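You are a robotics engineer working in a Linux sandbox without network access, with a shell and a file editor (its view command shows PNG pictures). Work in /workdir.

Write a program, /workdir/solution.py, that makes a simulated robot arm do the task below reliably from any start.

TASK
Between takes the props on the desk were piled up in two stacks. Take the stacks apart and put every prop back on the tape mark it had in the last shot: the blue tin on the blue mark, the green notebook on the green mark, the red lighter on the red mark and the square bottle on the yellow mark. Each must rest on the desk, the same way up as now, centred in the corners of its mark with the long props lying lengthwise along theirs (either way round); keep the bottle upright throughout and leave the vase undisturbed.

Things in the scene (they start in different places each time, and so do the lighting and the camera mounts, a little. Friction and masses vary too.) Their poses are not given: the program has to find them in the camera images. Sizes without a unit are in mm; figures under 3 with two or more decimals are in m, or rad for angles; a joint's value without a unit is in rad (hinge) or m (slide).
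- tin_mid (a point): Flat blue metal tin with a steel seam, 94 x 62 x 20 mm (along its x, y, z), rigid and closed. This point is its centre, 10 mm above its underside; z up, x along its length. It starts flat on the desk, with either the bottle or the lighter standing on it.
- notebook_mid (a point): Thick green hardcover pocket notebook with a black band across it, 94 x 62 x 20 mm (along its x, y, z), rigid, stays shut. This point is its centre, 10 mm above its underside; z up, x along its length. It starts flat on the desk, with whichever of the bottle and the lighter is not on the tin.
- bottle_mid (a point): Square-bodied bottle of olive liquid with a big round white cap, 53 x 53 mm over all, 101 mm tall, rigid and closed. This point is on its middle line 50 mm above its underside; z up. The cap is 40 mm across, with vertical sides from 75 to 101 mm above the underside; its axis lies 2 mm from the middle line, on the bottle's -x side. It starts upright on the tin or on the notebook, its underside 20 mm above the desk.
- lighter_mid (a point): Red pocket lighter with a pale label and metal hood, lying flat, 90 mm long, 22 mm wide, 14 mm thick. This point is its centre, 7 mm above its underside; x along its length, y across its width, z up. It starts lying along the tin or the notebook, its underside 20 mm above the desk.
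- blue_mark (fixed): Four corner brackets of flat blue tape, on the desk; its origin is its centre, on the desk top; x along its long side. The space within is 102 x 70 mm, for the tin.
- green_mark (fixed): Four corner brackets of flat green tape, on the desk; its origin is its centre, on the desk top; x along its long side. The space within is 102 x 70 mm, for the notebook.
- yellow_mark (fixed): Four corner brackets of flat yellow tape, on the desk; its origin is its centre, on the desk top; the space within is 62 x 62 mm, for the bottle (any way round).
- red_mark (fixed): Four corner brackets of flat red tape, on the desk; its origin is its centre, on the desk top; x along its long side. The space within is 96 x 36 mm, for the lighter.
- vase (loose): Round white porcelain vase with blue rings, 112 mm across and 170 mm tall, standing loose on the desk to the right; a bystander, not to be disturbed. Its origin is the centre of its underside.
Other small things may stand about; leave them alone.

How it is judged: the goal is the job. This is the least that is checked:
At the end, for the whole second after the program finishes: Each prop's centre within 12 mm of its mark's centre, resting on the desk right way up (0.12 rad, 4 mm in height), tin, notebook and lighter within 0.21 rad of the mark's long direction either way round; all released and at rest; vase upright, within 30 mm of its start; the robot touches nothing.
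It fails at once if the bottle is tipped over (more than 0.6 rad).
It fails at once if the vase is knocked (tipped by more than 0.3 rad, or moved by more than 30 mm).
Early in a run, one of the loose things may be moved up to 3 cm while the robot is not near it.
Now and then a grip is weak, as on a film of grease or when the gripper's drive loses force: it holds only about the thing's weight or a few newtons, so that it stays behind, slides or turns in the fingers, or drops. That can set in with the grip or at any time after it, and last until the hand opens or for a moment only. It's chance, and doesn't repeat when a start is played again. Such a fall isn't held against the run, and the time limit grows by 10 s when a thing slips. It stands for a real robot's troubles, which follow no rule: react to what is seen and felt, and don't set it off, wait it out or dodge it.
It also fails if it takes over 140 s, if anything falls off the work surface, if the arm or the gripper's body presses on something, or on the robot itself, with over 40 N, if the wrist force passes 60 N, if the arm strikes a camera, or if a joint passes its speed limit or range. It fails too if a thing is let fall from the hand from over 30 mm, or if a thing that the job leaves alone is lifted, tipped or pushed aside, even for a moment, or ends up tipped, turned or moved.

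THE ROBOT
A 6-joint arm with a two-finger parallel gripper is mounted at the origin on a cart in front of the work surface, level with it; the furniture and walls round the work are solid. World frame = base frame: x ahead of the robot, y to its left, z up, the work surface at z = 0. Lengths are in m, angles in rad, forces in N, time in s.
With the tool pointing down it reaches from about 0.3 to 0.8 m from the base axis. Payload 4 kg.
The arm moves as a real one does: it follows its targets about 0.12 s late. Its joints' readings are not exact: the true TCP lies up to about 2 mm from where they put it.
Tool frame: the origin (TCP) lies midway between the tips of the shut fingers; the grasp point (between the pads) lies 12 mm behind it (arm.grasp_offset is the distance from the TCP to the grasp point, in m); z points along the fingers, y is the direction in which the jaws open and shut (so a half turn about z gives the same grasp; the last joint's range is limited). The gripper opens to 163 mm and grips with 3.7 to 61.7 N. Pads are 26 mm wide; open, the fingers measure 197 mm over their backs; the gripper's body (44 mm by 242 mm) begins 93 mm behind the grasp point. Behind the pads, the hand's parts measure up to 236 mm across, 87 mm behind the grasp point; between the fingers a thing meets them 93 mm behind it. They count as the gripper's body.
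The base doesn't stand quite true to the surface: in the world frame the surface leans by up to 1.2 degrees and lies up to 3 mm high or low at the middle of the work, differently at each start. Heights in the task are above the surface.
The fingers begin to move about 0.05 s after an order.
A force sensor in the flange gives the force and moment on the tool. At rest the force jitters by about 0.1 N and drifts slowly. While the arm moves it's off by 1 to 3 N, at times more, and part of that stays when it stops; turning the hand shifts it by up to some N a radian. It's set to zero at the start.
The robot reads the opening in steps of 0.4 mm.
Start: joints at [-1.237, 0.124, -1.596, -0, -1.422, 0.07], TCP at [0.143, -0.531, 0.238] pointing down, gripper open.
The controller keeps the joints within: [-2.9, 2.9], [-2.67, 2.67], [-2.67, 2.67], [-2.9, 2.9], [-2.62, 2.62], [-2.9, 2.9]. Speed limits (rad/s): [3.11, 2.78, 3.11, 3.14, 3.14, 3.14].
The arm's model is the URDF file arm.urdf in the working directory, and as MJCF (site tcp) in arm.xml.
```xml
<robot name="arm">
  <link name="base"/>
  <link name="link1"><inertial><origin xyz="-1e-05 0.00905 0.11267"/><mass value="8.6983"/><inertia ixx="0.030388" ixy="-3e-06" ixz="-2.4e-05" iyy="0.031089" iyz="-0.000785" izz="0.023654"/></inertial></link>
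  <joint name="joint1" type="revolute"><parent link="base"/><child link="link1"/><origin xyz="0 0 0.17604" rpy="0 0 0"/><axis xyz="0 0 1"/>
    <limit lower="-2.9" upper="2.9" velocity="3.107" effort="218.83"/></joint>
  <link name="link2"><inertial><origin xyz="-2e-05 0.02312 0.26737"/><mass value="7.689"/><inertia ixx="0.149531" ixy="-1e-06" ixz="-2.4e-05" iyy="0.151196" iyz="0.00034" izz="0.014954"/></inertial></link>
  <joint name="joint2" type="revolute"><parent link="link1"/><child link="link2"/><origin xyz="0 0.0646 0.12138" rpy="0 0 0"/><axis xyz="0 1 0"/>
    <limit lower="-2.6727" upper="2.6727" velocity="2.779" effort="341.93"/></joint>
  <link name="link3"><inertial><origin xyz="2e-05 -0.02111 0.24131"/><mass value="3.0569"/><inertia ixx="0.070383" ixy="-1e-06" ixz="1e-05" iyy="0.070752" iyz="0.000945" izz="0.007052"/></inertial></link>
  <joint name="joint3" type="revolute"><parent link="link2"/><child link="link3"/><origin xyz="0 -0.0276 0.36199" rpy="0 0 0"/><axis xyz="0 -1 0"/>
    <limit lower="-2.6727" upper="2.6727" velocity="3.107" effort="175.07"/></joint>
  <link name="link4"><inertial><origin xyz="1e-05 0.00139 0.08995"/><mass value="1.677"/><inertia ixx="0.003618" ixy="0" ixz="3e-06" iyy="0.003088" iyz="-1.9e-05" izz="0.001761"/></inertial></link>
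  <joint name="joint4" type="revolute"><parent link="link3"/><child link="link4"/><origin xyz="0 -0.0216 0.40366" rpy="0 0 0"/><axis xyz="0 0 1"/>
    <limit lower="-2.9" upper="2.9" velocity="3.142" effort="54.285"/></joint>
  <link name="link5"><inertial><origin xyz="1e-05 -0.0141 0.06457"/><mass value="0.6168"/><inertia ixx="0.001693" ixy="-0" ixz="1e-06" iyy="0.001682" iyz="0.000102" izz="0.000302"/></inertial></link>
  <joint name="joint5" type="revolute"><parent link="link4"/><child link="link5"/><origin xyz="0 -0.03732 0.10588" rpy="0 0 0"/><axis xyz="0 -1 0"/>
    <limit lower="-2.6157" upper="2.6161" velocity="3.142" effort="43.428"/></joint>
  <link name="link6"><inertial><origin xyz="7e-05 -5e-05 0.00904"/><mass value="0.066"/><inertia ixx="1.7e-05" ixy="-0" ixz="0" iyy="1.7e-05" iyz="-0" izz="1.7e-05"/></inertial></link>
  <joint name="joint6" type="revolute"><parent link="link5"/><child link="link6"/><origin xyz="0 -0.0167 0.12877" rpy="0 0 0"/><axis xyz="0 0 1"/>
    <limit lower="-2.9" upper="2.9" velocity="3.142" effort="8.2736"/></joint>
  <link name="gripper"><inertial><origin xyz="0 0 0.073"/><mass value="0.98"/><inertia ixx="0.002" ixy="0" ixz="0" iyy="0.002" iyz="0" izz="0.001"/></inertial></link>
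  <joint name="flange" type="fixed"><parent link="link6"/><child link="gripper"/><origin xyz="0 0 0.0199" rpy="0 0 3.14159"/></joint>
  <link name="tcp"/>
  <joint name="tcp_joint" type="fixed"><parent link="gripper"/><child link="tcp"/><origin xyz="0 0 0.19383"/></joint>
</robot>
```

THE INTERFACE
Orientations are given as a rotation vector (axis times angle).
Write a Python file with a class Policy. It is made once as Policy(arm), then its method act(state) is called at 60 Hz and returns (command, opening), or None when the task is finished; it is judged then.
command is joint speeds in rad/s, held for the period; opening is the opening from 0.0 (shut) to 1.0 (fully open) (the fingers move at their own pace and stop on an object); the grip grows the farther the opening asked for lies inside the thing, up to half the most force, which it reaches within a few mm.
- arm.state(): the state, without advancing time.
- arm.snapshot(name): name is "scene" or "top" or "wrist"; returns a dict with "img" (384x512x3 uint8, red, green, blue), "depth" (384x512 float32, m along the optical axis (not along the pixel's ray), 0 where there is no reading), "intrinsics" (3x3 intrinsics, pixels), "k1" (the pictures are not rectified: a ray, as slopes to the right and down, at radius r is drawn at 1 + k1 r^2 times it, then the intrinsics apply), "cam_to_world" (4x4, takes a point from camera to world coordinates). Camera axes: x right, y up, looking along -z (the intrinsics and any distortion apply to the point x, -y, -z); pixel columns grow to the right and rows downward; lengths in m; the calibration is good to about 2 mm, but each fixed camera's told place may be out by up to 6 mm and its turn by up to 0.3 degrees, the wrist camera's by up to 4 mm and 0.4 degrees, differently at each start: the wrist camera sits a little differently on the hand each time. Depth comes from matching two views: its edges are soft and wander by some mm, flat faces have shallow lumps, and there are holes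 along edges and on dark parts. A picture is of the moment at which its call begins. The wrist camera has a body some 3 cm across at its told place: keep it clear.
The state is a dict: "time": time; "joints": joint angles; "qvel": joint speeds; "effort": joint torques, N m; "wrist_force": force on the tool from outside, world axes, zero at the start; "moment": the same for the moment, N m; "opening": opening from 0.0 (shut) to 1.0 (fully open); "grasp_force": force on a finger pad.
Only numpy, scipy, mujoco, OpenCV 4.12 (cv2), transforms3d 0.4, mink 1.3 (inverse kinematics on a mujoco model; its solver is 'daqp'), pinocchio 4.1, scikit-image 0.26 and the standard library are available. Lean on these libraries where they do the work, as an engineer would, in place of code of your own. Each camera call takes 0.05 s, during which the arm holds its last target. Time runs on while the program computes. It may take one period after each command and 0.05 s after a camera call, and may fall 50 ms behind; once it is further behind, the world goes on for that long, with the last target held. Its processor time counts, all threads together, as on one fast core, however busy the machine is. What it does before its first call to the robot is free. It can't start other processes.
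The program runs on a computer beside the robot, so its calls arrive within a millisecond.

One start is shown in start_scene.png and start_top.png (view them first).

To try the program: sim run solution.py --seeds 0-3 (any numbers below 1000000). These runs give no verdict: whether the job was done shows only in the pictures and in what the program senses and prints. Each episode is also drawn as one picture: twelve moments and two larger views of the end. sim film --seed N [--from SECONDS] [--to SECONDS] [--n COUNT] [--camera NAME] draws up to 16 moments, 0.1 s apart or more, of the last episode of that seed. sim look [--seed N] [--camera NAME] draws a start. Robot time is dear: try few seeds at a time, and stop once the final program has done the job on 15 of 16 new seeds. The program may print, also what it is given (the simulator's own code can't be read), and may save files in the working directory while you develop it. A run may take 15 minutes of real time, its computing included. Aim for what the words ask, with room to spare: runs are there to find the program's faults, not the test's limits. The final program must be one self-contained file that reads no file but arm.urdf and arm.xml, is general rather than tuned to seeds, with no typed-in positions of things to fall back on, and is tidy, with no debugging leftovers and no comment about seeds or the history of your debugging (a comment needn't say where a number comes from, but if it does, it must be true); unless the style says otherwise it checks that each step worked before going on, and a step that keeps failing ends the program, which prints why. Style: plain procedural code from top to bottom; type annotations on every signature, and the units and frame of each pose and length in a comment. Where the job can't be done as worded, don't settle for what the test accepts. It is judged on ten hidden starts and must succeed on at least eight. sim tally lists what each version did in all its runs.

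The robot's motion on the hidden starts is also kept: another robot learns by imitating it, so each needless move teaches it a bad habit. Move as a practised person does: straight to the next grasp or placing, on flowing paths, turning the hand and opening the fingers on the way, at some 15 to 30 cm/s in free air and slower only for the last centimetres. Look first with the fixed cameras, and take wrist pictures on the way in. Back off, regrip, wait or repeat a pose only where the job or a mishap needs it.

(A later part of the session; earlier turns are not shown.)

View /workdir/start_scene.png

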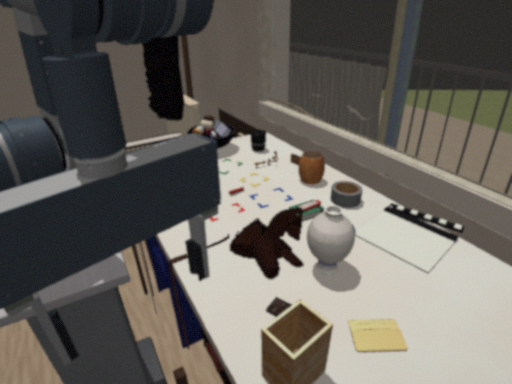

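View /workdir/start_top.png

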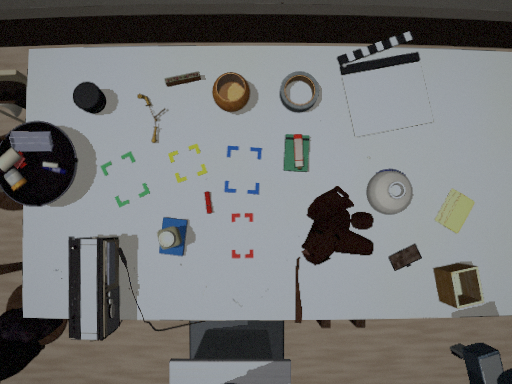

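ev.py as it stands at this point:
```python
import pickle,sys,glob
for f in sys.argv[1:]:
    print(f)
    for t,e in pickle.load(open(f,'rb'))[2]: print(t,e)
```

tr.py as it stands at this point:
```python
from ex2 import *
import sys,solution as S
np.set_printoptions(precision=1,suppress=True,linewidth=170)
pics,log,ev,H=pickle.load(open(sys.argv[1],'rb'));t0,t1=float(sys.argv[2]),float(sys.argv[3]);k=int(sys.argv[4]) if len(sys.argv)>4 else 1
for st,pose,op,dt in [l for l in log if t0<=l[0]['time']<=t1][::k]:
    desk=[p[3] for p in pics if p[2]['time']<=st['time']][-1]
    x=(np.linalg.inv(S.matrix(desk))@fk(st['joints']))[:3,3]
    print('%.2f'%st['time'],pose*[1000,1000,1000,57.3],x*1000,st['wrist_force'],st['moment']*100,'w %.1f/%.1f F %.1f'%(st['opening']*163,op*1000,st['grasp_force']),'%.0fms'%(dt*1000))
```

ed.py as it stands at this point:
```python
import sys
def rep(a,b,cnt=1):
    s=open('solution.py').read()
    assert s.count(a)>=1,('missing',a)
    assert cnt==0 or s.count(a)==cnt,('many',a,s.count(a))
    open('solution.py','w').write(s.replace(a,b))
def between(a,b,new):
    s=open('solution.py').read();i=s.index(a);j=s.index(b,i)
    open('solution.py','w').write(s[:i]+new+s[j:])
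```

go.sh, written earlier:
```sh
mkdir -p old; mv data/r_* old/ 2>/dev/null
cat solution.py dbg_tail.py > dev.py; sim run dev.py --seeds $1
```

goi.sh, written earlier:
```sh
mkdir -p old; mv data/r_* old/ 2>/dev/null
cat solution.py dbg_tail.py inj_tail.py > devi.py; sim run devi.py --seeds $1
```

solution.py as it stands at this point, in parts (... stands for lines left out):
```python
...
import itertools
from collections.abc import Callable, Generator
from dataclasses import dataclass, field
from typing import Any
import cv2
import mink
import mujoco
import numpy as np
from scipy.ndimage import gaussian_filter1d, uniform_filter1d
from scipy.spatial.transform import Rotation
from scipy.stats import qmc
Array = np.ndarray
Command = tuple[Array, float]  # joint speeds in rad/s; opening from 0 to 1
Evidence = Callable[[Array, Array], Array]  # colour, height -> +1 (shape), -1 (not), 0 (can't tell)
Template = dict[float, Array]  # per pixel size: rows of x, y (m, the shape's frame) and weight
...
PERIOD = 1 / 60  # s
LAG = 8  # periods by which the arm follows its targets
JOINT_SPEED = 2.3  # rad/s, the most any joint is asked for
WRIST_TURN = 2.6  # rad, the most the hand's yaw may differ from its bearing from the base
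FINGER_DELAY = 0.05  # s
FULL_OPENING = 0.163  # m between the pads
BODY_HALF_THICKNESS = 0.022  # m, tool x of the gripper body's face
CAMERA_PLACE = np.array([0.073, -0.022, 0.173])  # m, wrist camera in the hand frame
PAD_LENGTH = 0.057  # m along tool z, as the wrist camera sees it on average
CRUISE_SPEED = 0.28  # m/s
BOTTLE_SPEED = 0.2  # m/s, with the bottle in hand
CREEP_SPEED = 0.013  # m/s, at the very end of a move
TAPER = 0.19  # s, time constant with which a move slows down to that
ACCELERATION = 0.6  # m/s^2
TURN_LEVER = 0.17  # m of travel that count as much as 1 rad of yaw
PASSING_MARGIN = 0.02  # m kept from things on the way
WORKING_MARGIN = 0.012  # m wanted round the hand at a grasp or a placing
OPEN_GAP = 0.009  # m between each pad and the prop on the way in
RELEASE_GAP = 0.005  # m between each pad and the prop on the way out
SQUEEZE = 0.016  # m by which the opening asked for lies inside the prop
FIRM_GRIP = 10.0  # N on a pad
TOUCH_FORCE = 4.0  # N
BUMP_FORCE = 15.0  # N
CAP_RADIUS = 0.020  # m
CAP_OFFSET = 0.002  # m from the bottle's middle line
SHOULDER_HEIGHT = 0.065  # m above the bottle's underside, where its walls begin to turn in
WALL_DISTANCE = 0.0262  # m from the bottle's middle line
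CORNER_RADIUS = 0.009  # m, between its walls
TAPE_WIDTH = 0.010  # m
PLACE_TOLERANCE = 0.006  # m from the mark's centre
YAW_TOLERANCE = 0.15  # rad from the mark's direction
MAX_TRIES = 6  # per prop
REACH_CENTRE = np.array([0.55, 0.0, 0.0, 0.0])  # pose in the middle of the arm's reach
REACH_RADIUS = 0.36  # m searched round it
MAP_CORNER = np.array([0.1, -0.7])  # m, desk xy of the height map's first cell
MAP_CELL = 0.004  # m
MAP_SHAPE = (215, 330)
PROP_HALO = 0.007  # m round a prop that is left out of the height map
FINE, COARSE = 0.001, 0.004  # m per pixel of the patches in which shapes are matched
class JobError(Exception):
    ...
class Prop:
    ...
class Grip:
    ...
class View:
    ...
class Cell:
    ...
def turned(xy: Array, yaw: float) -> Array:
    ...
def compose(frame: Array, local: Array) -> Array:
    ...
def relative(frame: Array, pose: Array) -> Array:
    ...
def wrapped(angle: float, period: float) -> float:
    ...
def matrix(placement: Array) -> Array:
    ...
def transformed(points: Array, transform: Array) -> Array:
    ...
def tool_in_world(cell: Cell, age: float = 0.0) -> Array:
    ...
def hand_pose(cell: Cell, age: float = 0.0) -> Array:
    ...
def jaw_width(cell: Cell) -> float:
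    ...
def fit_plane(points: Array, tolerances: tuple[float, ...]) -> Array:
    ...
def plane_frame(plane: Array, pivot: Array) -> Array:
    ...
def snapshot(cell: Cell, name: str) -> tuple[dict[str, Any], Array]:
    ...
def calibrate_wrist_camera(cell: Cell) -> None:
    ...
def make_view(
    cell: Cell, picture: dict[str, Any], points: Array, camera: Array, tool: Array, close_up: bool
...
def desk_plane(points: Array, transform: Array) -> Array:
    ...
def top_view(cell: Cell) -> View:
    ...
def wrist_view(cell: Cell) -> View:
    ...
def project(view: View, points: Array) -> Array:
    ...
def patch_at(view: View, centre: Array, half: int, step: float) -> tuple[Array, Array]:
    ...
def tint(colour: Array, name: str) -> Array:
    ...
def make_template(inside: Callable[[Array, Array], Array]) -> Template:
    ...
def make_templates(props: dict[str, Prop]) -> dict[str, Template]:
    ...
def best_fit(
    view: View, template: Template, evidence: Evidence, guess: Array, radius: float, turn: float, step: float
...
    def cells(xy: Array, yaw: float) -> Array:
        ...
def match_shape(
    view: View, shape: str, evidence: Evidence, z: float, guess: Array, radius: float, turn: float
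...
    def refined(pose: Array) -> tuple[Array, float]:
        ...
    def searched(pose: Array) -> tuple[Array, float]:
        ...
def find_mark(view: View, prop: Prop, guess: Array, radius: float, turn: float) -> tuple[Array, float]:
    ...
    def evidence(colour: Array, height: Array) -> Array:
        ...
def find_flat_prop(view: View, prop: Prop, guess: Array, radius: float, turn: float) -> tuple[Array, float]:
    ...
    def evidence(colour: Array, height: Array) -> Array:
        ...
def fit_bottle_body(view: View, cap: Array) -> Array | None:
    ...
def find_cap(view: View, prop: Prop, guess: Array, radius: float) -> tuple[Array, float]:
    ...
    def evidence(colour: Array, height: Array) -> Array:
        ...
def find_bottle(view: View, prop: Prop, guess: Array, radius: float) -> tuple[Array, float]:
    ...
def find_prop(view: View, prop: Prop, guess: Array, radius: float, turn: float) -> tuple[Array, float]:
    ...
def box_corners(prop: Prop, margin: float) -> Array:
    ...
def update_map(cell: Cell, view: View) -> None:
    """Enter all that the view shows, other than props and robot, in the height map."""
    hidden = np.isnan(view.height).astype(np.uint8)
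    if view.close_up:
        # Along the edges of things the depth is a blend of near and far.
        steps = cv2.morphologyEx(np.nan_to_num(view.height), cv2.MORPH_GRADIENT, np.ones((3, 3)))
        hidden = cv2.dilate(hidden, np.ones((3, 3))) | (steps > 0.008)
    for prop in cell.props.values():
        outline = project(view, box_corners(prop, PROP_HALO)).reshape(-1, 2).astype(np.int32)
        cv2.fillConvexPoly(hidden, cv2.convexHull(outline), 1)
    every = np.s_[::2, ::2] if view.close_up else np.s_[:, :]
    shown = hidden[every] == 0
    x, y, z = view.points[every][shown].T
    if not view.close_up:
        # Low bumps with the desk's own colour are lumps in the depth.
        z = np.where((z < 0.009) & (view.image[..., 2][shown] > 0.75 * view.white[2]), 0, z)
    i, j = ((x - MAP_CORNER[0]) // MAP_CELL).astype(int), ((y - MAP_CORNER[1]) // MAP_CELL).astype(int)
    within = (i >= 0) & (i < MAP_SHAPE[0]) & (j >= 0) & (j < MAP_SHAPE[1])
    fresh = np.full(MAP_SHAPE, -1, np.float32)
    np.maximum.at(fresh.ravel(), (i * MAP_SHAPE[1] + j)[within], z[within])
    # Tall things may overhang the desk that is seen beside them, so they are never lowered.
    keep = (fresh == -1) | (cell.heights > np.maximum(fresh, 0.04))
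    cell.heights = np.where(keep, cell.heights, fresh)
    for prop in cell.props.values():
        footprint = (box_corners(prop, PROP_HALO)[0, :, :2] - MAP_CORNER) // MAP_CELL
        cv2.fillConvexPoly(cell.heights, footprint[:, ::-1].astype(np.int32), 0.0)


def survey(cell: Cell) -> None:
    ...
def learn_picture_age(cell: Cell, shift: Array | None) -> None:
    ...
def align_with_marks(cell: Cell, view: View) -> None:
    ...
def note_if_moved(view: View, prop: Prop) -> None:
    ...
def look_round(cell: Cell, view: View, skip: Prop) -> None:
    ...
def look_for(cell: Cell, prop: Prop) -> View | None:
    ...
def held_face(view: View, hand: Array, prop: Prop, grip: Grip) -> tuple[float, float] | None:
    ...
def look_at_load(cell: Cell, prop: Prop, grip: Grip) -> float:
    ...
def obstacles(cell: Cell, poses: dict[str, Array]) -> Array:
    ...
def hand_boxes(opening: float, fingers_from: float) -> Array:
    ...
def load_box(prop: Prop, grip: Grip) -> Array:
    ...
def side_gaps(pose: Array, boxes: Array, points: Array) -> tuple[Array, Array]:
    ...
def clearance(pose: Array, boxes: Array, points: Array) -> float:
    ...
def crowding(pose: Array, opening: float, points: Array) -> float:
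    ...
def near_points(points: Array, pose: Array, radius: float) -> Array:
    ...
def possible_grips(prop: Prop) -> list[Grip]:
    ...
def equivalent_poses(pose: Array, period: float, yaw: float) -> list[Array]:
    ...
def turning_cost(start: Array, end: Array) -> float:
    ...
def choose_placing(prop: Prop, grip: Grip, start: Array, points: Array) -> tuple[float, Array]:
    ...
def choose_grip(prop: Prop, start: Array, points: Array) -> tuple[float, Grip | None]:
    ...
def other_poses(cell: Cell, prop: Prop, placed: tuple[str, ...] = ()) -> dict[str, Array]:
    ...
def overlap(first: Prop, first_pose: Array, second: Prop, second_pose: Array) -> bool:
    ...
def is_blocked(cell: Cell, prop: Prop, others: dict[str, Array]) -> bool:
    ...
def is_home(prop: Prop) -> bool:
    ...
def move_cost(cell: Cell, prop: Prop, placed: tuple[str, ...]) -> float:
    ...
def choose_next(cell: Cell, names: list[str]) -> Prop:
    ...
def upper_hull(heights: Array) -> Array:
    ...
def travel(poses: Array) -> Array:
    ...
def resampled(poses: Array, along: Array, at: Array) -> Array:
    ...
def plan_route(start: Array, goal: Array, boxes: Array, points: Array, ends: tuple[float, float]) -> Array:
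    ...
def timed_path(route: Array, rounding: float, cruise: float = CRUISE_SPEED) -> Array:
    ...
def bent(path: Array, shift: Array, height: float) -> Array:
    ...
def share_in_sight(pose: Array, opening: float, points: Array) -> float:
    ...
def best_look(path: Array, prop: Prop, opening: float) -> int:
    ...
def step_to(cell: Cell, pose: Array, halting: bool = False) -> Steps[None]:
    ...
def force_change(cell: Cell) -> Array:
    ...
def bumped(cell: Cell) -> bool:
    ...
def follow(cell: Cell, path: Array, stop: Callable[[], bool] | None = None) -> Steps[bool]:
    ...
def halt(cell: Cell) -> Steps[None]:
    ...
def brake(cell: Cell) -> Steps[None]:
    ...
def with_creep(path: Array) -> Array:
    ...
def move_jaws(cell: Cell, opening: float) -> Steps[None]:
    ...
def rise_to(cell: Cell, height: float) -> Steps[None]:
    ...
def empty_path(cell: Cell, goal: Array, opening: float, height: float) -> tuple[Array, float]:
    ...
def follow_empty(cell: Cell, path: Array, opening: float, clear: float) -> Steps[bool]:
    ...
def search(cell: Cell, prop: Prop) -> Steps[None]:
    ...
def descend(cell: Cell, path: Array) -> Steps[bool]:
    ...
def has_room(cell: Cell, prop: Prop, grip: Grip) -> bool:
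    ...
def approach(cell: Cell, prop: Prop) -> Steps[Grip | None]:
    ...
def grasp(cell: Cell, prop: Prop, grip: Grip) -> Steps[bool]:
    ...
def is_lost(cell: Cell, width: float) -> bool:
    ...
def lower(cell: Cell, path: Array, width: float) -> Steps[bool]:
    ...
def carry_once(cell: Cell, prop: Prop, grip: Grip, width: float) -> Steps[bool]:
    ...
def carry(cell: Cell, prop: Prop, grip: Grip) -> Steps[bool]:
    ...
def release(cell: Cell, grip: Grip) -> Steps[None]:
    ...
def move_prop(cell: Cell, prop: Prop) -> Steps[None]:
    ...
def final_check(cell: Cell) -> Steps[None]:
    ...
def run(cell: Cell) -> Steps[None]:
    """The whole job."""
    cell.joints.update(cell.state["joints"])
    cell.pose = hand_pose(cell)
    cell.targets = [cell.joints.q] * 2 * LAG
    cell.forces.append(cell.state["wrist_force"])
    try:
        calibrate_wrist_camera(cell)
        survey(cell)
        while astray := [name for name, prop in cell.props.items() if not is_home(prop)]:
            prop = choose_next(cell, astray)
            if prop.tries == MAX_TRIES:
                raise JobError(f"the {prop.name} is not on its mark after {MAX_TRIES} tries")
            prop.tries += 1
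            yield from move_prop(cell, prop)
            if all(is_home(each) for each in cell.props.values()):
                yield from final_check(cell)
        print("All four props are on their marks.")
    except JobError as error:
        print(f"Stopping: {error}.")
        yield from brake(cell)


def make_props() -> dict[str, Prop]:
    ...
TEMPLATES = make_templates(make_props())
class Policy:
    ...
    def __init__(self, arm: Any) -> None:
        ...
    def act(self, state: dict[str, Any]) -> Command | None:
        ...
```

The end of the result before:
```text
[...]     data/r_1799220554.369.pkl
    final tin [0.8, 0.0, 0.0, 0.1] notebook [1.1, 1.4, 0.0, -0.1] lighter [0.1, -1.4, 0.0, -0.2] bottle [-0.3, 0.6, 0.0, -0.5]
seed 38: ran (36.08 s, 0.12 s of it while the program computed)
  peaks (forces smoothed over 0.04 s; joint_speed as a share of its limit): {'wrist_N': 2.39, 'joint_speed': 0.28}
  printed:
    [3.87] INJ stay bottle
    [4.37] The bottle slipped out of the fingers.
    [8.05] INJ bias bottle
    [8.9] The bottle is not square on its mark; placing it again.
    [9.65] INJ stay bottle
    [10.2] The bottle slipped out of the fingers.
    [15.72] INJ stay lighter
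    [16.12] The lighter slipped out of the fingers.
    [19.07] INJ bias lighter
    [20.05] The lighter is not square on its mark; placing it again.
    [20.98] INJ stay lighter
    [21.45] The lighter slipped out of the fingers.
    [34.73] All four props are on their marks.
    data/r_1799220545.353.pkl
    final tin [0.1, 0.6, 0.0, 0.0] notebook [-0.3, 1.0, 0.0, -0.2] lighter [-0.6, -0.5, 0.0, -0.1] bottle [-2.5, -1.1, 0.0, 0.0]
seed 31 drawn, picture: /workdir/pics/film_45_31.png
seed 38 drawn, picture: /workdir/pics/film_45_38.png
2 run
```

```bash
cd /workdir && cp inj_tail.py inj_stay.py; cp inj_drop.py inj_tail.py; sh goi.sh 36,39,40
```

```text
seed 36: ran (8.86 s, 0.36 s of it while the program computed)
  peaks (forces smoothed over 0.04 s; joint_speed as a share of its limit): {'wrist_N': 6.62, 'joint_speed': 0.25}
  printed:
    [0.0] INJ shift lighter notebook [8.7, -28.7, 0.0, 8.0]
    [4.11] INJ drop bottle 5.17
    [5.41] The bottle slipped out of the fingers.
    [7.38] Stopping: the bottle is not to be found the right way up.
    data/r_1799220778.768.pkl
    final tin [37.5, -297.0, 0.0, -0.8] notebook [-171.0, 129.4, 0.0, 38.2] lighter [-145.2, -155.4, 20.0, 21.1] bottle [68.6, -46.1, 20.0, -5.3]
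seed 39: ran (32.79 s, 0.28 s of it while the program computed)
  peaks (forces smoothed over 0.04 s; joint_speed as a share of its limit): {'wrist_N': 3.12, 'joint_speed': 0.52}
  printed:
    [0.0] INJ shift bottle tin [-7.7, -29.0, 0.0, -9.9]
    [4.34] INJ drop lighter 5.07
    [5.31] The lighter slipped out of the fingers.
    [6.28] The tin has been moved.
    [8.34] INJ drop bottle 9.22
    [9.46] The bottle slipped out of the fingers.
    [16.79] INJ drop notebook 17.47
    [17.73] The notebook slipped out of the fingers.
    [31.44] All four props are on their marks.
    data/r_1799220851.956.pkl
    final tin [1.0, -0.7, 0.0, -0.3] notebook [0.6, -1.4, 0.0, -0.2] lighter [-0.2, 0.0, 0.0, 0.0] bottle [0.5, -0.2, 0.0, -0.4]
seed 40: ran (8.67 s, 0.14 s of it while the program computed)
  peaks (forces smoothed over 0.04 s; joint_speed as a share of its limit): {'wrist_N': 9.46, 'joint_speed': 0.18}
  printed:
    [0.0] INJ shift lighter tin [27.0, -13.2, 0.0, -5.4]
    [2.94] The tin has been moved.
    [2.94] The lighter has been moved.
    [4.14] INJ drop bottle 5.02
    [5.26] The bottle slipped out of the fingers.
    [7.19] Stopping: the bottle is not to be found the right way up.
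    data/r_1799220790.272.pkl
    final tin [-151.8, -287.4, 0.0, -2.1] notebook [159.5, -161.5, 0.0, 1.2] lighter [-194.7, 158.2, 19.0, -15.9] bottle [0.4, -5.5, 20.0, -0.2]
seed 36 drawn, picture: /workdir/pics/film_48_36.png
seed 39 drawn, picture: /workdir/pics/film_48_39.png
seed 40 drawn, picture: /workdir/pics/film_48_40.png
3 run
```

```bash
cd /workdir && python ev.py data/r_1799220790.272.pkl | tail -8; python tr.py data/r_1799220790.272.pkl 4.9 5.8 2; sim film --seed 40 --from 5.0 --to 6.1 --n 12 --camera wrist;  sim film --seed 36 --from 5.1 --to 6.2 --n 12 --camera wrist
```

View /workdir/pics/film_48_40.png

```text
2.94    find lighter [472.2, -16.6, 19.0, -13.1] d [-27.3, 7.3, -1.0, 5.0] seen 0.82 tomark 
2.94 The lighter has been moved.
3.98    find bottle [634.3, -21.5, 20.0, -22.0] d [1.9, 2.2, 0.0, -0.3] seen 0.96 tomark 
4.14 grasp bottle True w 39.7 F 30.8 [-1.8, -0.8, 79.1, 13.9] rel [-1.7, -1.3, 79.1, 13.9]
4.14 INJ drop bottle 5.02
4.91 load bottle [-1.8, -0.8, 79.1, 13.9] [-0.2, -0.8, 1.5, -0.2] droop 0.0 age 8.8 desk [ 6.8  7.2 11.5]
5.26 The bottle slipped out of the fingers.
7.19 Stopping: the bottle is not to be found the right way up.
4.91 [642.1  71.9 115.2  -3.9] [639.1  47.4 121.2] [-0.3 -1.5 -1.9] [ 4.8 -2.2  2.1] w 39.7/24.0 F 30.8 90ms
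4.99 [642.8  78.2 113.8  -3.6] [640.4  62.5 117.5] [ 0.8 -0.4 -1.1] [16.7 -0.3  3.3] w 39.7/24.0 F 30.8 2ms
5.03 [643.5  84.5 112.2  -3.3] [641.1  66.9 116.5] [ 1.  -0.2 -0.8] [7.7 0.  2.9] w 39.7/24.0 F 30.8 4ms
5.06 [644.1  90.4 110.1  -3.1] [641.6  70.9 115.6] [-0.1 -0.3 -2. ] [ 2.1 -1.   3.3] w 39.7/24.0 F 30.8 0ms
5.09 [644.6  95.3 107.2  -2.9] [642.3  75.1 114.8] [-0.4 -1.3  0.4] [ 0.8 -2.3  3.4] w 40.4/24.0 F 0.0 0ms
5.12 [645.   98.9 103.8  -2.8] [643.1  79.9 114. ] [ 0.5 -2.1 -1.3] [ 4.8 -1.6  4.3] w 42.2/24.0 F 0.0 3ms
5.16 [645.3 101.2 101.7  -2.7] [644.1  85.  112.8] [-0.4 -0.6  0.5] [ 5.5 -3.8  2.2] w 42.9/24.0 F 0.0 1ms
5.19 [645.4 102.5 100.8  -2.7] [645.1  90.1 111.2] [-0.2 -0.6  1.3] [ 6.5 -1.   2.4] w 43.2/24.0 F 0.0 1ms
5.22 [645.5 103.3 100.   -2.6] [645.9  94.7 108.9] [ 0.3 -1.1  2.1] [12.8 -2.2  4.1] w 41.1/24.0 F 0.0 0ms
5.26 [645.5 103.7 101.4  -2.6] [646.1  98.3 106.4] [-0.2 -0.1  1.3] [12.4 -2.3  3.1] w 36.9/58.0 F 0.0 2ms
5.29 [645.6 104.1 103.6  -2.6] [646.  100.9 104. ] [-1.3 -0.2  0.6] [11.6 -4.6  2.2] w 31.6/58.0 F 0.0 0ms
5.33 [645.6 104.3 104.7  -2.6] [645.6 102.5 102.2] [-2.5  0.8 13.3] [59.8 53.7  1.1] w 29.9/58.0 F 6.9 0ms
5.36 [645.6 104.4 105.2  -2.6] [645.6 103.5 101.8] [-0.8  0.7 11.3] [53.8 29.3  1.6] w 33.7/58.0 F 5.4 0ms
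5.39 [645.6 104.4 105.4  -2.6] [646.  104.1 102.2] [-0.7 -0.5  1.2] [ 6.1 -2.   1.9] w 38.6/58.0 F 0.1 3ms
5.42 [645.6 104.4 105.7  -2.6] [646.4 104.4 102.7] [ 0.  -0.1  0.7] [ 5.4 -2.5  0.7] w 44.3/58.0 F 0.0 0ms
5.46 [645.6 104.4 106.4  -2.6] [646.5 104.4 103.1] [ 0.1 -1.2  0.3] [ 3.3 -3.7  2.6] w 50.6/58.0 F 0.0 1ms
5.49 [645.6 104.4 107.8  -2.6] [646.3 104.4 103.6] [ 0.1 -1.  -0.5] [ 3.5 -3.   2. ] w 54.1/58.0 F 0.0 0ms
5.53 [645.6 104.4 109.9  -2.6] [646.  104.3 104.1] [ 0.1 -0.8 -0.8] [ 4.7 -3.6  2.5] w 56.2/58.0 F 0.0 1ms
5.56 [645.6 104.4 112.7  -2.6] [645.7 104.2 104.9] [-0.6 -0.6 -1.1] [ 4.4 -2.9  1.9] w 56.9/58.0 F 0.0 2ms
5.59 [645.6 104.4 116.1  -2.6] [645.3 104.1 106.1] [ 0.3 -0.6 -0.7] [ 4.2 -2.2  1.8] w 57.6/58.0 F 0.0 0ms
5.62 [645.6 104.4 120.2  -2.6] [645.  104.  107.9] [ 0.4 -1.2 -1.1] [ 4.2 -2.1  2.1] w 57.6/58.0 F 0.0 0ms
5.66 [645.6 104.3 125.   -2.6] [644.8 103.9 110.4] [-0.7 -0.3  0.1] [ 2.5 -1.9  1.2] w 58.0/58.0 F 0.0 2ms
5.69 [645.7 104.2 130.4  -2.6] [644.7 103.9 113.7] [-1.4 -0.3 -0.9] [ 2.6 -3.6  0. ] w 58.0/58.0 F 0.0 0ms
5.72 [645.9 103.9 136.3  -2.6] [644.8 103.9 117.6] [-1.1 -0.2 -0.8] [ 2.5 -4.3 -0.8] w 58.0/58.0 F 0.0 1ms
5.76 [646.2 103.4 142.   -2.6] [645.  103.9 122.2] [-0.6  0.7 -1.7] [ 1.5 -3.5  0.1] w 58.0/71.0 F 0.0 0ms
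5.79 [646.5 102.8 147.1  -2.6] [645.3 103.9 127.4] [ 0.8  0.7 -1.5] [2.4 0.1 0.7] w 58.0/71.0 F 0.0 1ms
picture: /workdir/pics/part_5_40.png
picture: /workdir/pics/part_6_36.png
```

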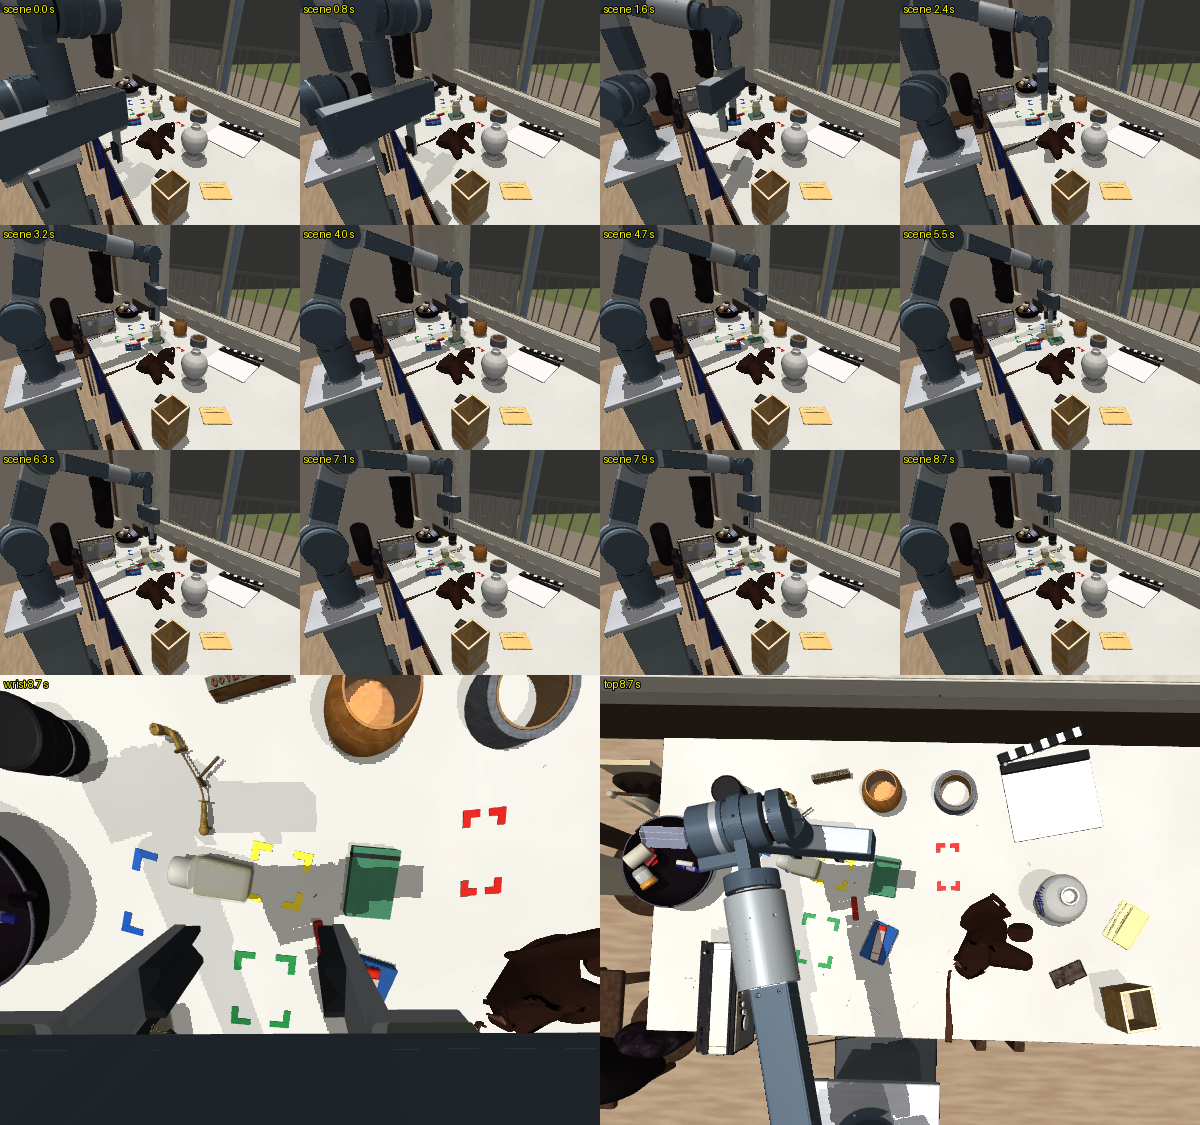

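View /workdir/pics/part_5_40.png

View /workdir/pics/part_6_36.png

```bash
cd /workdir && python tr.py data/r_1799220778.768.pkl 5.1 5.8 2
```

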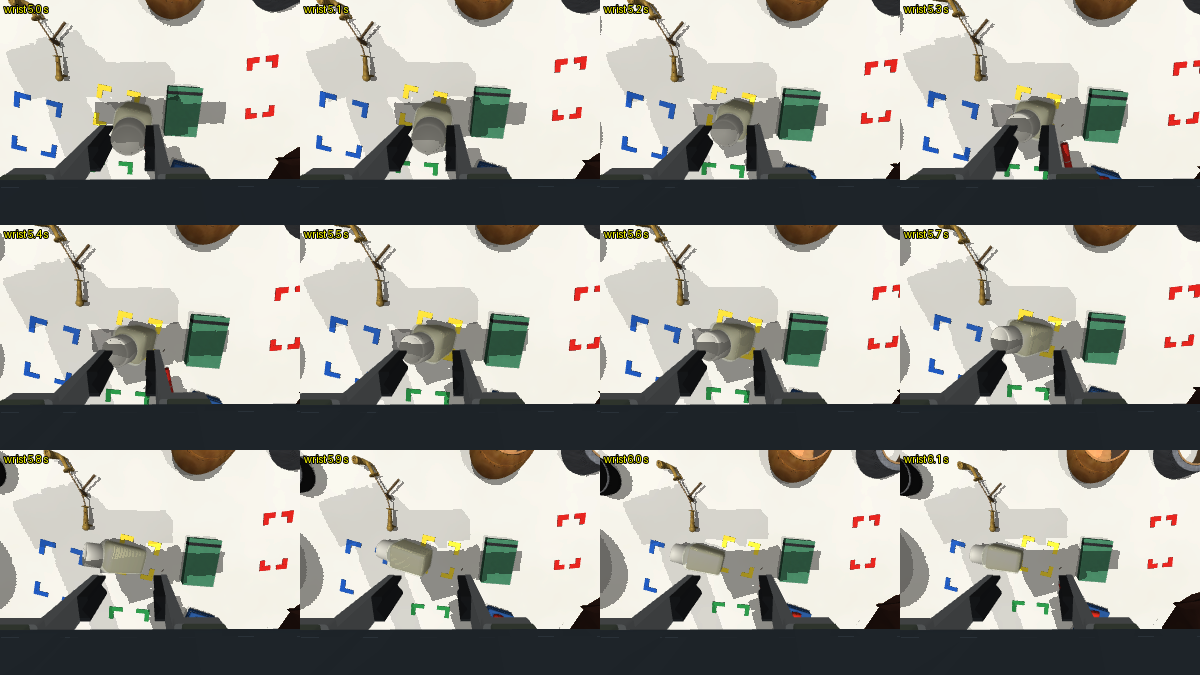

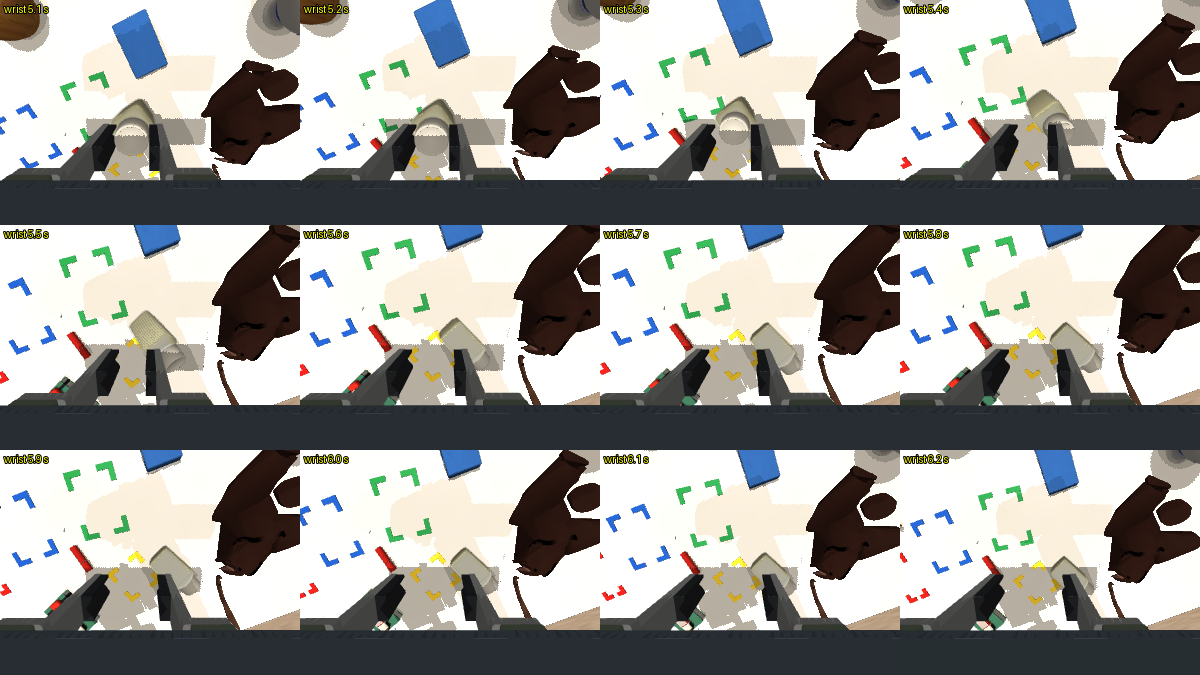

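```text
5.11 [569.9 -86.4 116.9 -27.2] [ 592.6 -102.6  123.1] [ 1.3  1.5 -1.1] [ 0.2 -1.4 -1.1] w 39.7/24.0 F 31.6 0ms
5.14 [564.4 -82.7 116.3 -26.9] [587.2 -98.9 122.5] [ 1.  -0.6 -1.4] [ 0.5 -0.8 -2. ] w 39.7/24.0 F 31.6 1ms
5.17 [559.  -79.1 115.8 -26.5] [581.7 -95.3 121.9] [ 2.8 -0.1 -0.3] [ 0.9 -1.9 -1.6] w 39.7/24.0 F 31.6 0ms
5.21 [553.5 -75.5 115.2 -26.2] [576.3 -91.6 121.3] [1.1 1.4 0.1] [ 2.5 -1.5 -0.9] w 39.7/24.0 F 31.6 0ms
5.24 [548.  -71.9 114.6 -25.8] [570.8 -88.  120.7] [ 1.6  0.2 -0.3] [ 0.7 -0.3 -1.6] w 40.8/24.0 F 0.0 2ms
5.28 [542.6 -68.3 114.1 -25.5] [565.4 -84.4 120.2] [1.  0.5 0.3] [ 0.6 -1.3 -1.1] w 42.2/24.0 F 0.0 0ms
5.31 [537.1 -64.6 113.5 -25.1] [560.  -80.7 119.6] [1.8 1.4 1.1] [ 0.5 -1.9 -2.1] w 42.9/24.0 F 0.0 2ms
5.34 [531.6 -61.  112.9 -24.7] [554.6 -77.1 119. ] [2.8 0.6 0.4] [ 0.5 -1.1 -1.8] w 43.2/24.0 F 0.0 0ms
5.38 [526.2 -57.4 112.4 -24.4] [549.1 -73.4 118.5] [ 1.1  0.9 -0.2] [-0.  -1.4 -2.2] w 41.1/24.0 F 0.0 0ms
5.41 [521.  -54.  113.7 -24. ] [543.7 -69.8 117.9] [ 1.8  0.5 -0.3] [ 0.1 -1.9 -1.6] w 36.9/58.0 F 0.0 6ms
5.44 [517.3 -51.5 115.7 -23.8] [538.2 -66.1 117.3] [2.8 0.2 0.5] [ 0.6 -2.5 -1.4] w 31.6/58.0 F 0.0 0ms
5.47 [514.9 -49.9 116.7 -23.6] [532.6 -62.5 116.9] [ 2.7  0.1 -1. ] [ 2.7 -2.  -2.2] w 29.9/58.0 F 0.0 0ms
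5.51 [513.9 -49.2 117.2 -23.6] [527.1 -59.1 117. ] [ 0.9  1.5 -1. ] [ 4.8  4.8 -1.2] w 33.4/58.0 F 0.0 0ms
5.54 [513.9 -49.2 117.3 -23.6] [522.4 -56.1 117.7] [ 1.3  1.8 -1.2] [ 6.   7.6 -1.1] w 38.6/58.0 F 0.0 6ms
5.58 [513.9 -49.2 117.5 -23.6] [519.  -53.7 118.8] [ 0.8  2.1 -0.5] [ 6.1  8.6 -1.6] w 44.3/58.0 F 0.0 0ms
5.61 [513.9 -49.2 118.3 -23.6] [517.  -52.1 120.1] [ 1.   2.1 -0.9] [ 4.8  7.6 -1.1] w 50.6/58.0 F 0.0 1ms
5.64 [513.9 -49.2 119.7 -23.6] [516.2 -51.1 121.3] [ 1.8  1.5 -0.3] [ 4.2  5.3 -1.6] w 54.1/58.0 F 0.0 0ms
5.67 [513.9 -49.2 121.8 -23.6] [516.2 -50.5 122.2] [ 1.5  1.7 -0.2] [ 3.1  2.5 -1.5] w 56.2/58.0 F 0.0 1ms
5.71 [513.9 -49.3 124.5 -23.6] [516.3 -50.3 122.4] [1.9 1.7 0.2] [ 2.6 -6.3 -0.7] w 56.9/58.0 F 0.0 1ms
5.74 [514.  -49.3 128.  -23.6] [515.8 -50.2 122.3] [ 1.9  1.3 -0.9] [ 1.1 -5.5 -1.2] w 57.6/58.0 F 0.0 0ms
5.78 [514.4 -49.5 132.  -23.6] [514.8 -50.1 122.4] [ 1.   1.7 -1.4] [ 0.4 -1.  -1.7] w 57.6/58.0 F 0.0 1ms
```

```bash
cd /workdir && cat > e.py <<'EOF'
from ed import *
rep('''        print("All four props are on their marks.")
''','''        for prop in cell.props.values():
            offset = np.linalg.norm(prop.pose[:2] - prop.mark[:2])  # m
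            print(f"The {prop.name} is on its mark, seen {1000 * offset:.1f} mm from the centre.")
''')
EOF
python e.py; awk 'length>110{print NR": "length}' solution.py; sim run solution.py --seeds 100-103
```

```text
seed 100: ran (23.68 s, 0.2 s of it while the program computed)
  peaks (forces smoothed over 0.04 s; joint_speed as a share of its limit): {'wrist_N': 2.78, 'joint_speed': 0.34}
  printed:
    The bottle is not where it was; looking for it.
    The tin is on its mark, seen 1.5 mm from the centre.
    The notebook is on its mark, seen 1.3 mm from the centre.
    The lighter is on its mark, seen 3.2 mm from the centre.
    The bottle is on its mark, seen 0.1 mm from the centre.
seed 101: ran (21.69 s, 0.16 s of it while the program computed)
  peaks (forces smoothed over 0.04 s; joint_speed as a share of its limit): {'wrist_N': 2.5, 'joint_speed': 0.3}
  printed:
    The tin is on its mark, seen 0.8 mm from the centre.
    The notebook is on its mark, seen 1.1 mm from the centre.
    The lighter is on its mark, seen 0.5 mm from the centre.
    The bottle is on its mark, seen 1.2 mm from the centre.
seed 102: ran (23.28 s, 0.38 s of it while the program computed)
  peaks (forces smoothed over 0.04 s; joint_speed as a share of its limit): {'wrist_N': 2.66, 'joint_speed': 0.39}
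  printed:
    The tin is on its mark, seen 0.5 mm from the centre.
    The notebook is on its mark, seen 1.4 mm from the centre.
    The lighter is on its mark, seen 0.4 mm from the centre.
    The bottle is on its mark, seen 1.9 mm from the centre.
seed 103: ran (22.27 s, 0.16 s of it while the program computed)
  peaks (forces smoothed over 0.04 s; joint_speed as a share of its limit): {'wrist_N': 2.81, 'joint_speed': 0.31}
  printed:
    The tin is on its mark, seen 0.5 mm from the centre.
    The notebook is on its mark, seen 1.5 mm from the centre.
    The lighter is on its mark, seen 0.1 mm from the centre.
    The bottle is on its mark, seen 1.2 mm from the centre.
seed 100 drawn, picture: /workdir/pics/film_52_100.png
seed 101 drawn, picture: /workdir/pics/film_52_101.png
seed 102 drawn, picture: /workdir/pics/film_52_102.png
seed 103 drawn, picture: /workdir/pics/film_52_103.png
4 run
```

View /workdir/pics/film_52_100.png

```bash
cd /workdir && sh go.sh 100 && python ev.py data/r_*.pkl | head -30
```

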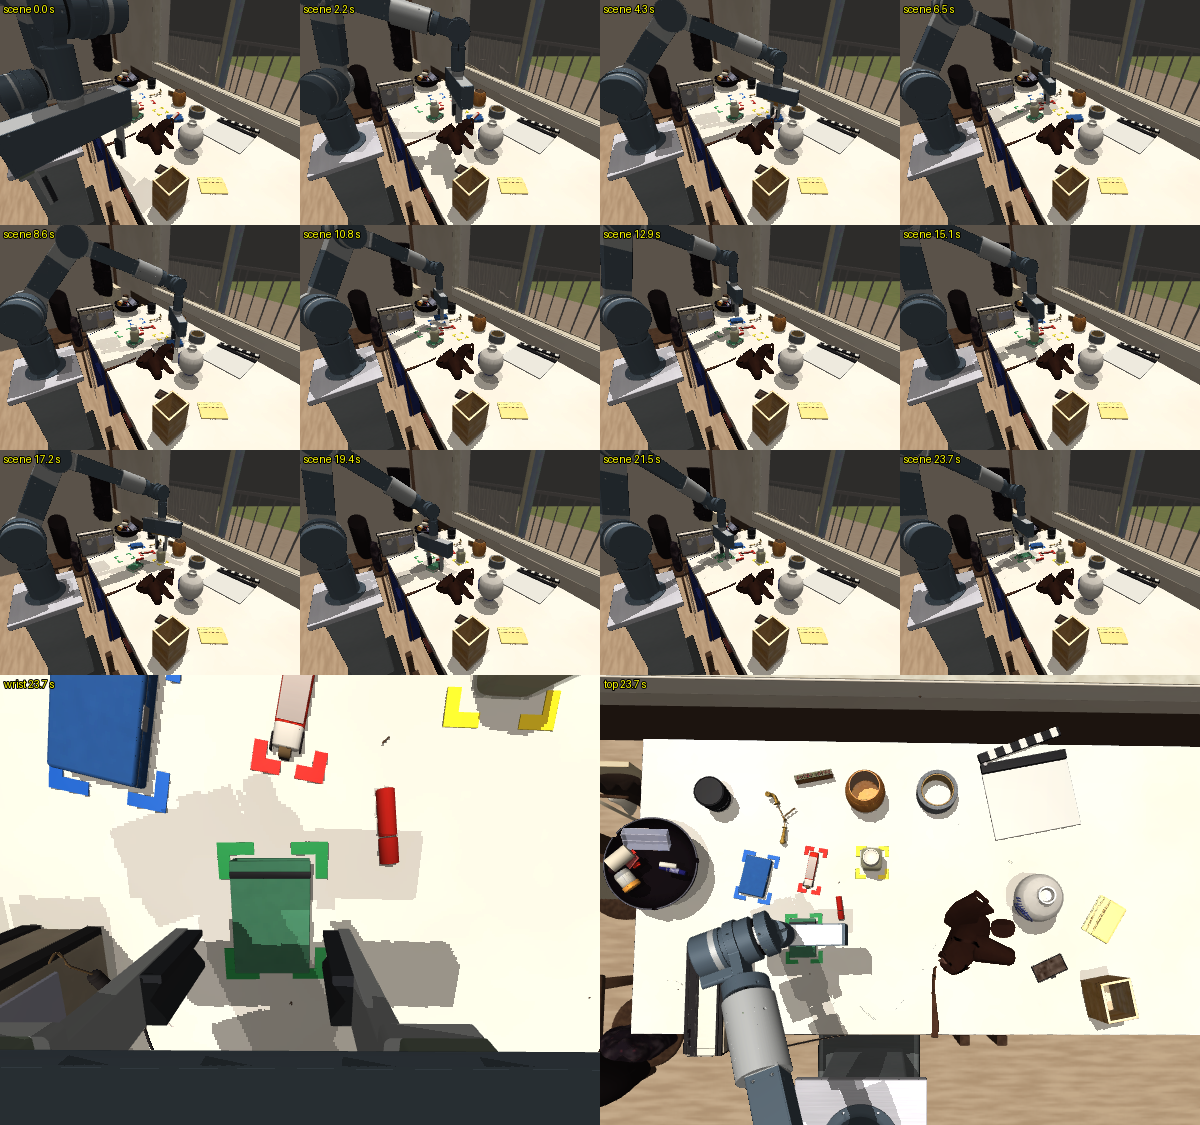

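```text
seed 100: ran (23.6 s, 0.13 s of it while the program computed)
  peaks (forces smoothed over 0.04 s; joint_speed as a share of its limit): {'wrist_N': 2.79, 'joint_speed': 0.34}
  printed:
    [13.35] The bottle is not where it was; looking for it.
    [22.25] The tin is on its mark, seen 1.4 mm from the centre.
    [22.25] The notebook is on its mark, seen 1.2 mm from the centre.
    [22.25] The lighter is on its mark, seen 3.2 mm from the centre.
    [22.25] The bottle is on its mark, seen 0.1 mm from the centre.
    data/r_1799221114.779.pkl
    final tin [0.6, 1.3, 0.0, -0.7] notebook [-0.2, 1.1, 0.0, -0.1] lighter [0.1, 3.2, 0.0, -0.4] bottle [0.1, 0.1, 0.0, 0.5]
seed 100 drawn, picture: /workdir/pics/film_53_100.png
1 run
data/r_1799221114.779.pkl
0.0    find tin [693.0, -161.0, 0.0, -22.8] d [143.0, -161.0, 0.0, -22.8] seen 0.63 tomark 
0.0    find notebook [490.3, -25.9, 0.0, 21.1] d [-59.7, -25.9, 0.0, 21.1] seen 0.46 tomark 
0.0    find bottle [487.5, -25.5, 20.0, 21.1] d [-2.8, 0.4, 0.0, 0.0] seen 0.87 tomark 
0.0    find lighter [691.6, -162.9, 20.0, 27.0] d [-1.4, -1.9, 0.0, 49.8] seen 0.86 tomark 
2.93    find lighter [691.9, -166.1, 18.7, 27.6] d [0.3, -3.2, -1.3, 0.6] seen 0.75 tomark 
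2.93    find tin [694.2, -162.9, 0.0, -23.1] d [1.1, -1.9, 0.0, -0.4] seen 0.63 tomark 
3.97    find lighter [693.5, -163.6, 19.1, 27.4] d [1.6, 2.5, 0.4, -0.3] seen 0.84 tomark 
4.13 grasp lighter True w 21.4 F 30.8 [-1.7, 0.0, 3.5, -0.0] rel [-1.7, 0.6, 3.5, 0.3]
5.45 load lighter [-1.7, 0.0, 3.5, -0.0] [0.0, 0.0, -0.2, 0.0] droop 0.5 age 3.4 desk [ 1.4 11.6  4.3]
6.32 release hand-z minus grip-z 1.6 target -1.4 dF [-0.7  0.2  0.7] F 30.8 track [0.8, 0.8, 2.9, 0.0]
6.48    find lighter [653.7, 119.9, 0.0, -9.6] d [-0.8, 2.4, 0.0, -0.2] seen 0.79 tomark [0.0, 3.2, 0.0, -0.4]
7.75    find tin [694.5, -159.0, 0.0, -22.7] d [1.5, 2.0, 0.0, 0.1] seen 0.97 tomark 
8.8    find tin [693.9, -159.3, 0.0, -22.8] d [-0.6, -0.2, 0.0, -0.1] seen 1.00 tomark 
8.97 grasp tin True w 61.8 F 30.8 [0.5, -0.0, 4.9, -0.0] rel [0.5, -0.1, 4.9, 0.1]
10.7 load tin [0.5, -0.0, 4.9, -0.0] [-0.6, 0.0, 0.2, 0.0] droop 0.5 age 7.4 desk [ 2.3 10.3  4.8]
11.53 release hand-z minus grip-z 2.0 target -1.1 dF [0.2 0.7 0.1] F 30.8 track [0.5, 0.1, 3.1, -0.0]
11.7    find tin [635.7, 255.0, 0.0, -11.5] d [-0.1, 1.1, 0.0, -0.1] seen 0.98 tomark [0.6, 1.3, 0.0, -0.7]
11.7    find lighter [654.1, 121.2, 0.0, -9.6] d [0.5, 1.3, 0.0, -0.0] seen 0.91 tomark [0.4, 4.5, 0.0, -0.4]
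13.35    find bottle [490.5, -22.5, 20.0, 21.1] d [3.0, 3.0, 0.0, 0.0] seen 0.35 tomark 
13.35 The bottle is not where it was; looking for it.
13.8    find bottle [489.2, -24.8, 20.0, 53.3] d [1.7, 0.7, 0.0, 32.2] seen 0.87 tomark 
13.8    find notebook [491.4, -25.8, 0.0, 21.1] d [1.1, 0.0, 0.0, 0.0] seen 0.37 tomark 
13.8    find bottle [489.1, -24.8, 20.0, 52.3] d [-0.1, 0.0, 0.0, -0.9] seen 0.88 tomark 
13.8    find notebook [491.3, -25.9, 0.0, 21.1] d [1.0, -0.0, 0.0, -0.0] seen 0.36 tomark 
14.98    find bottle [489.2, -25.3, 20.0, 53.6] d [0.0, -0.5, 0.0, 1.2] seen 0.90 tomark 
15.15 grasp bottle True w 39.7 F 30.5 [0.5, 0.3, 79.9, -60.2] rel [0.6, 0.4, 79.9, -60.2]
16.3 load bottle [0.5, 0.3, 79.9, -60.2] [0.7, 0.1, 1.8, 0.9] droop 0.6 age 8.5 desk [1.9 9.8 4.1]
17.13 release hand-z minus grip-z 2.7 target -0.7 dF [-0.1  0.1  0.5] F 30.5 track [0.4, -0.4, 3.4, 0.0]
17.3    find bottle [675.6, -30.5, 0.0, 90.6] d [-0.3, 0.5, 0.0, 0.5] seen 0.89 tomark [0.1, 0.1, 0.0, 0.5]
```

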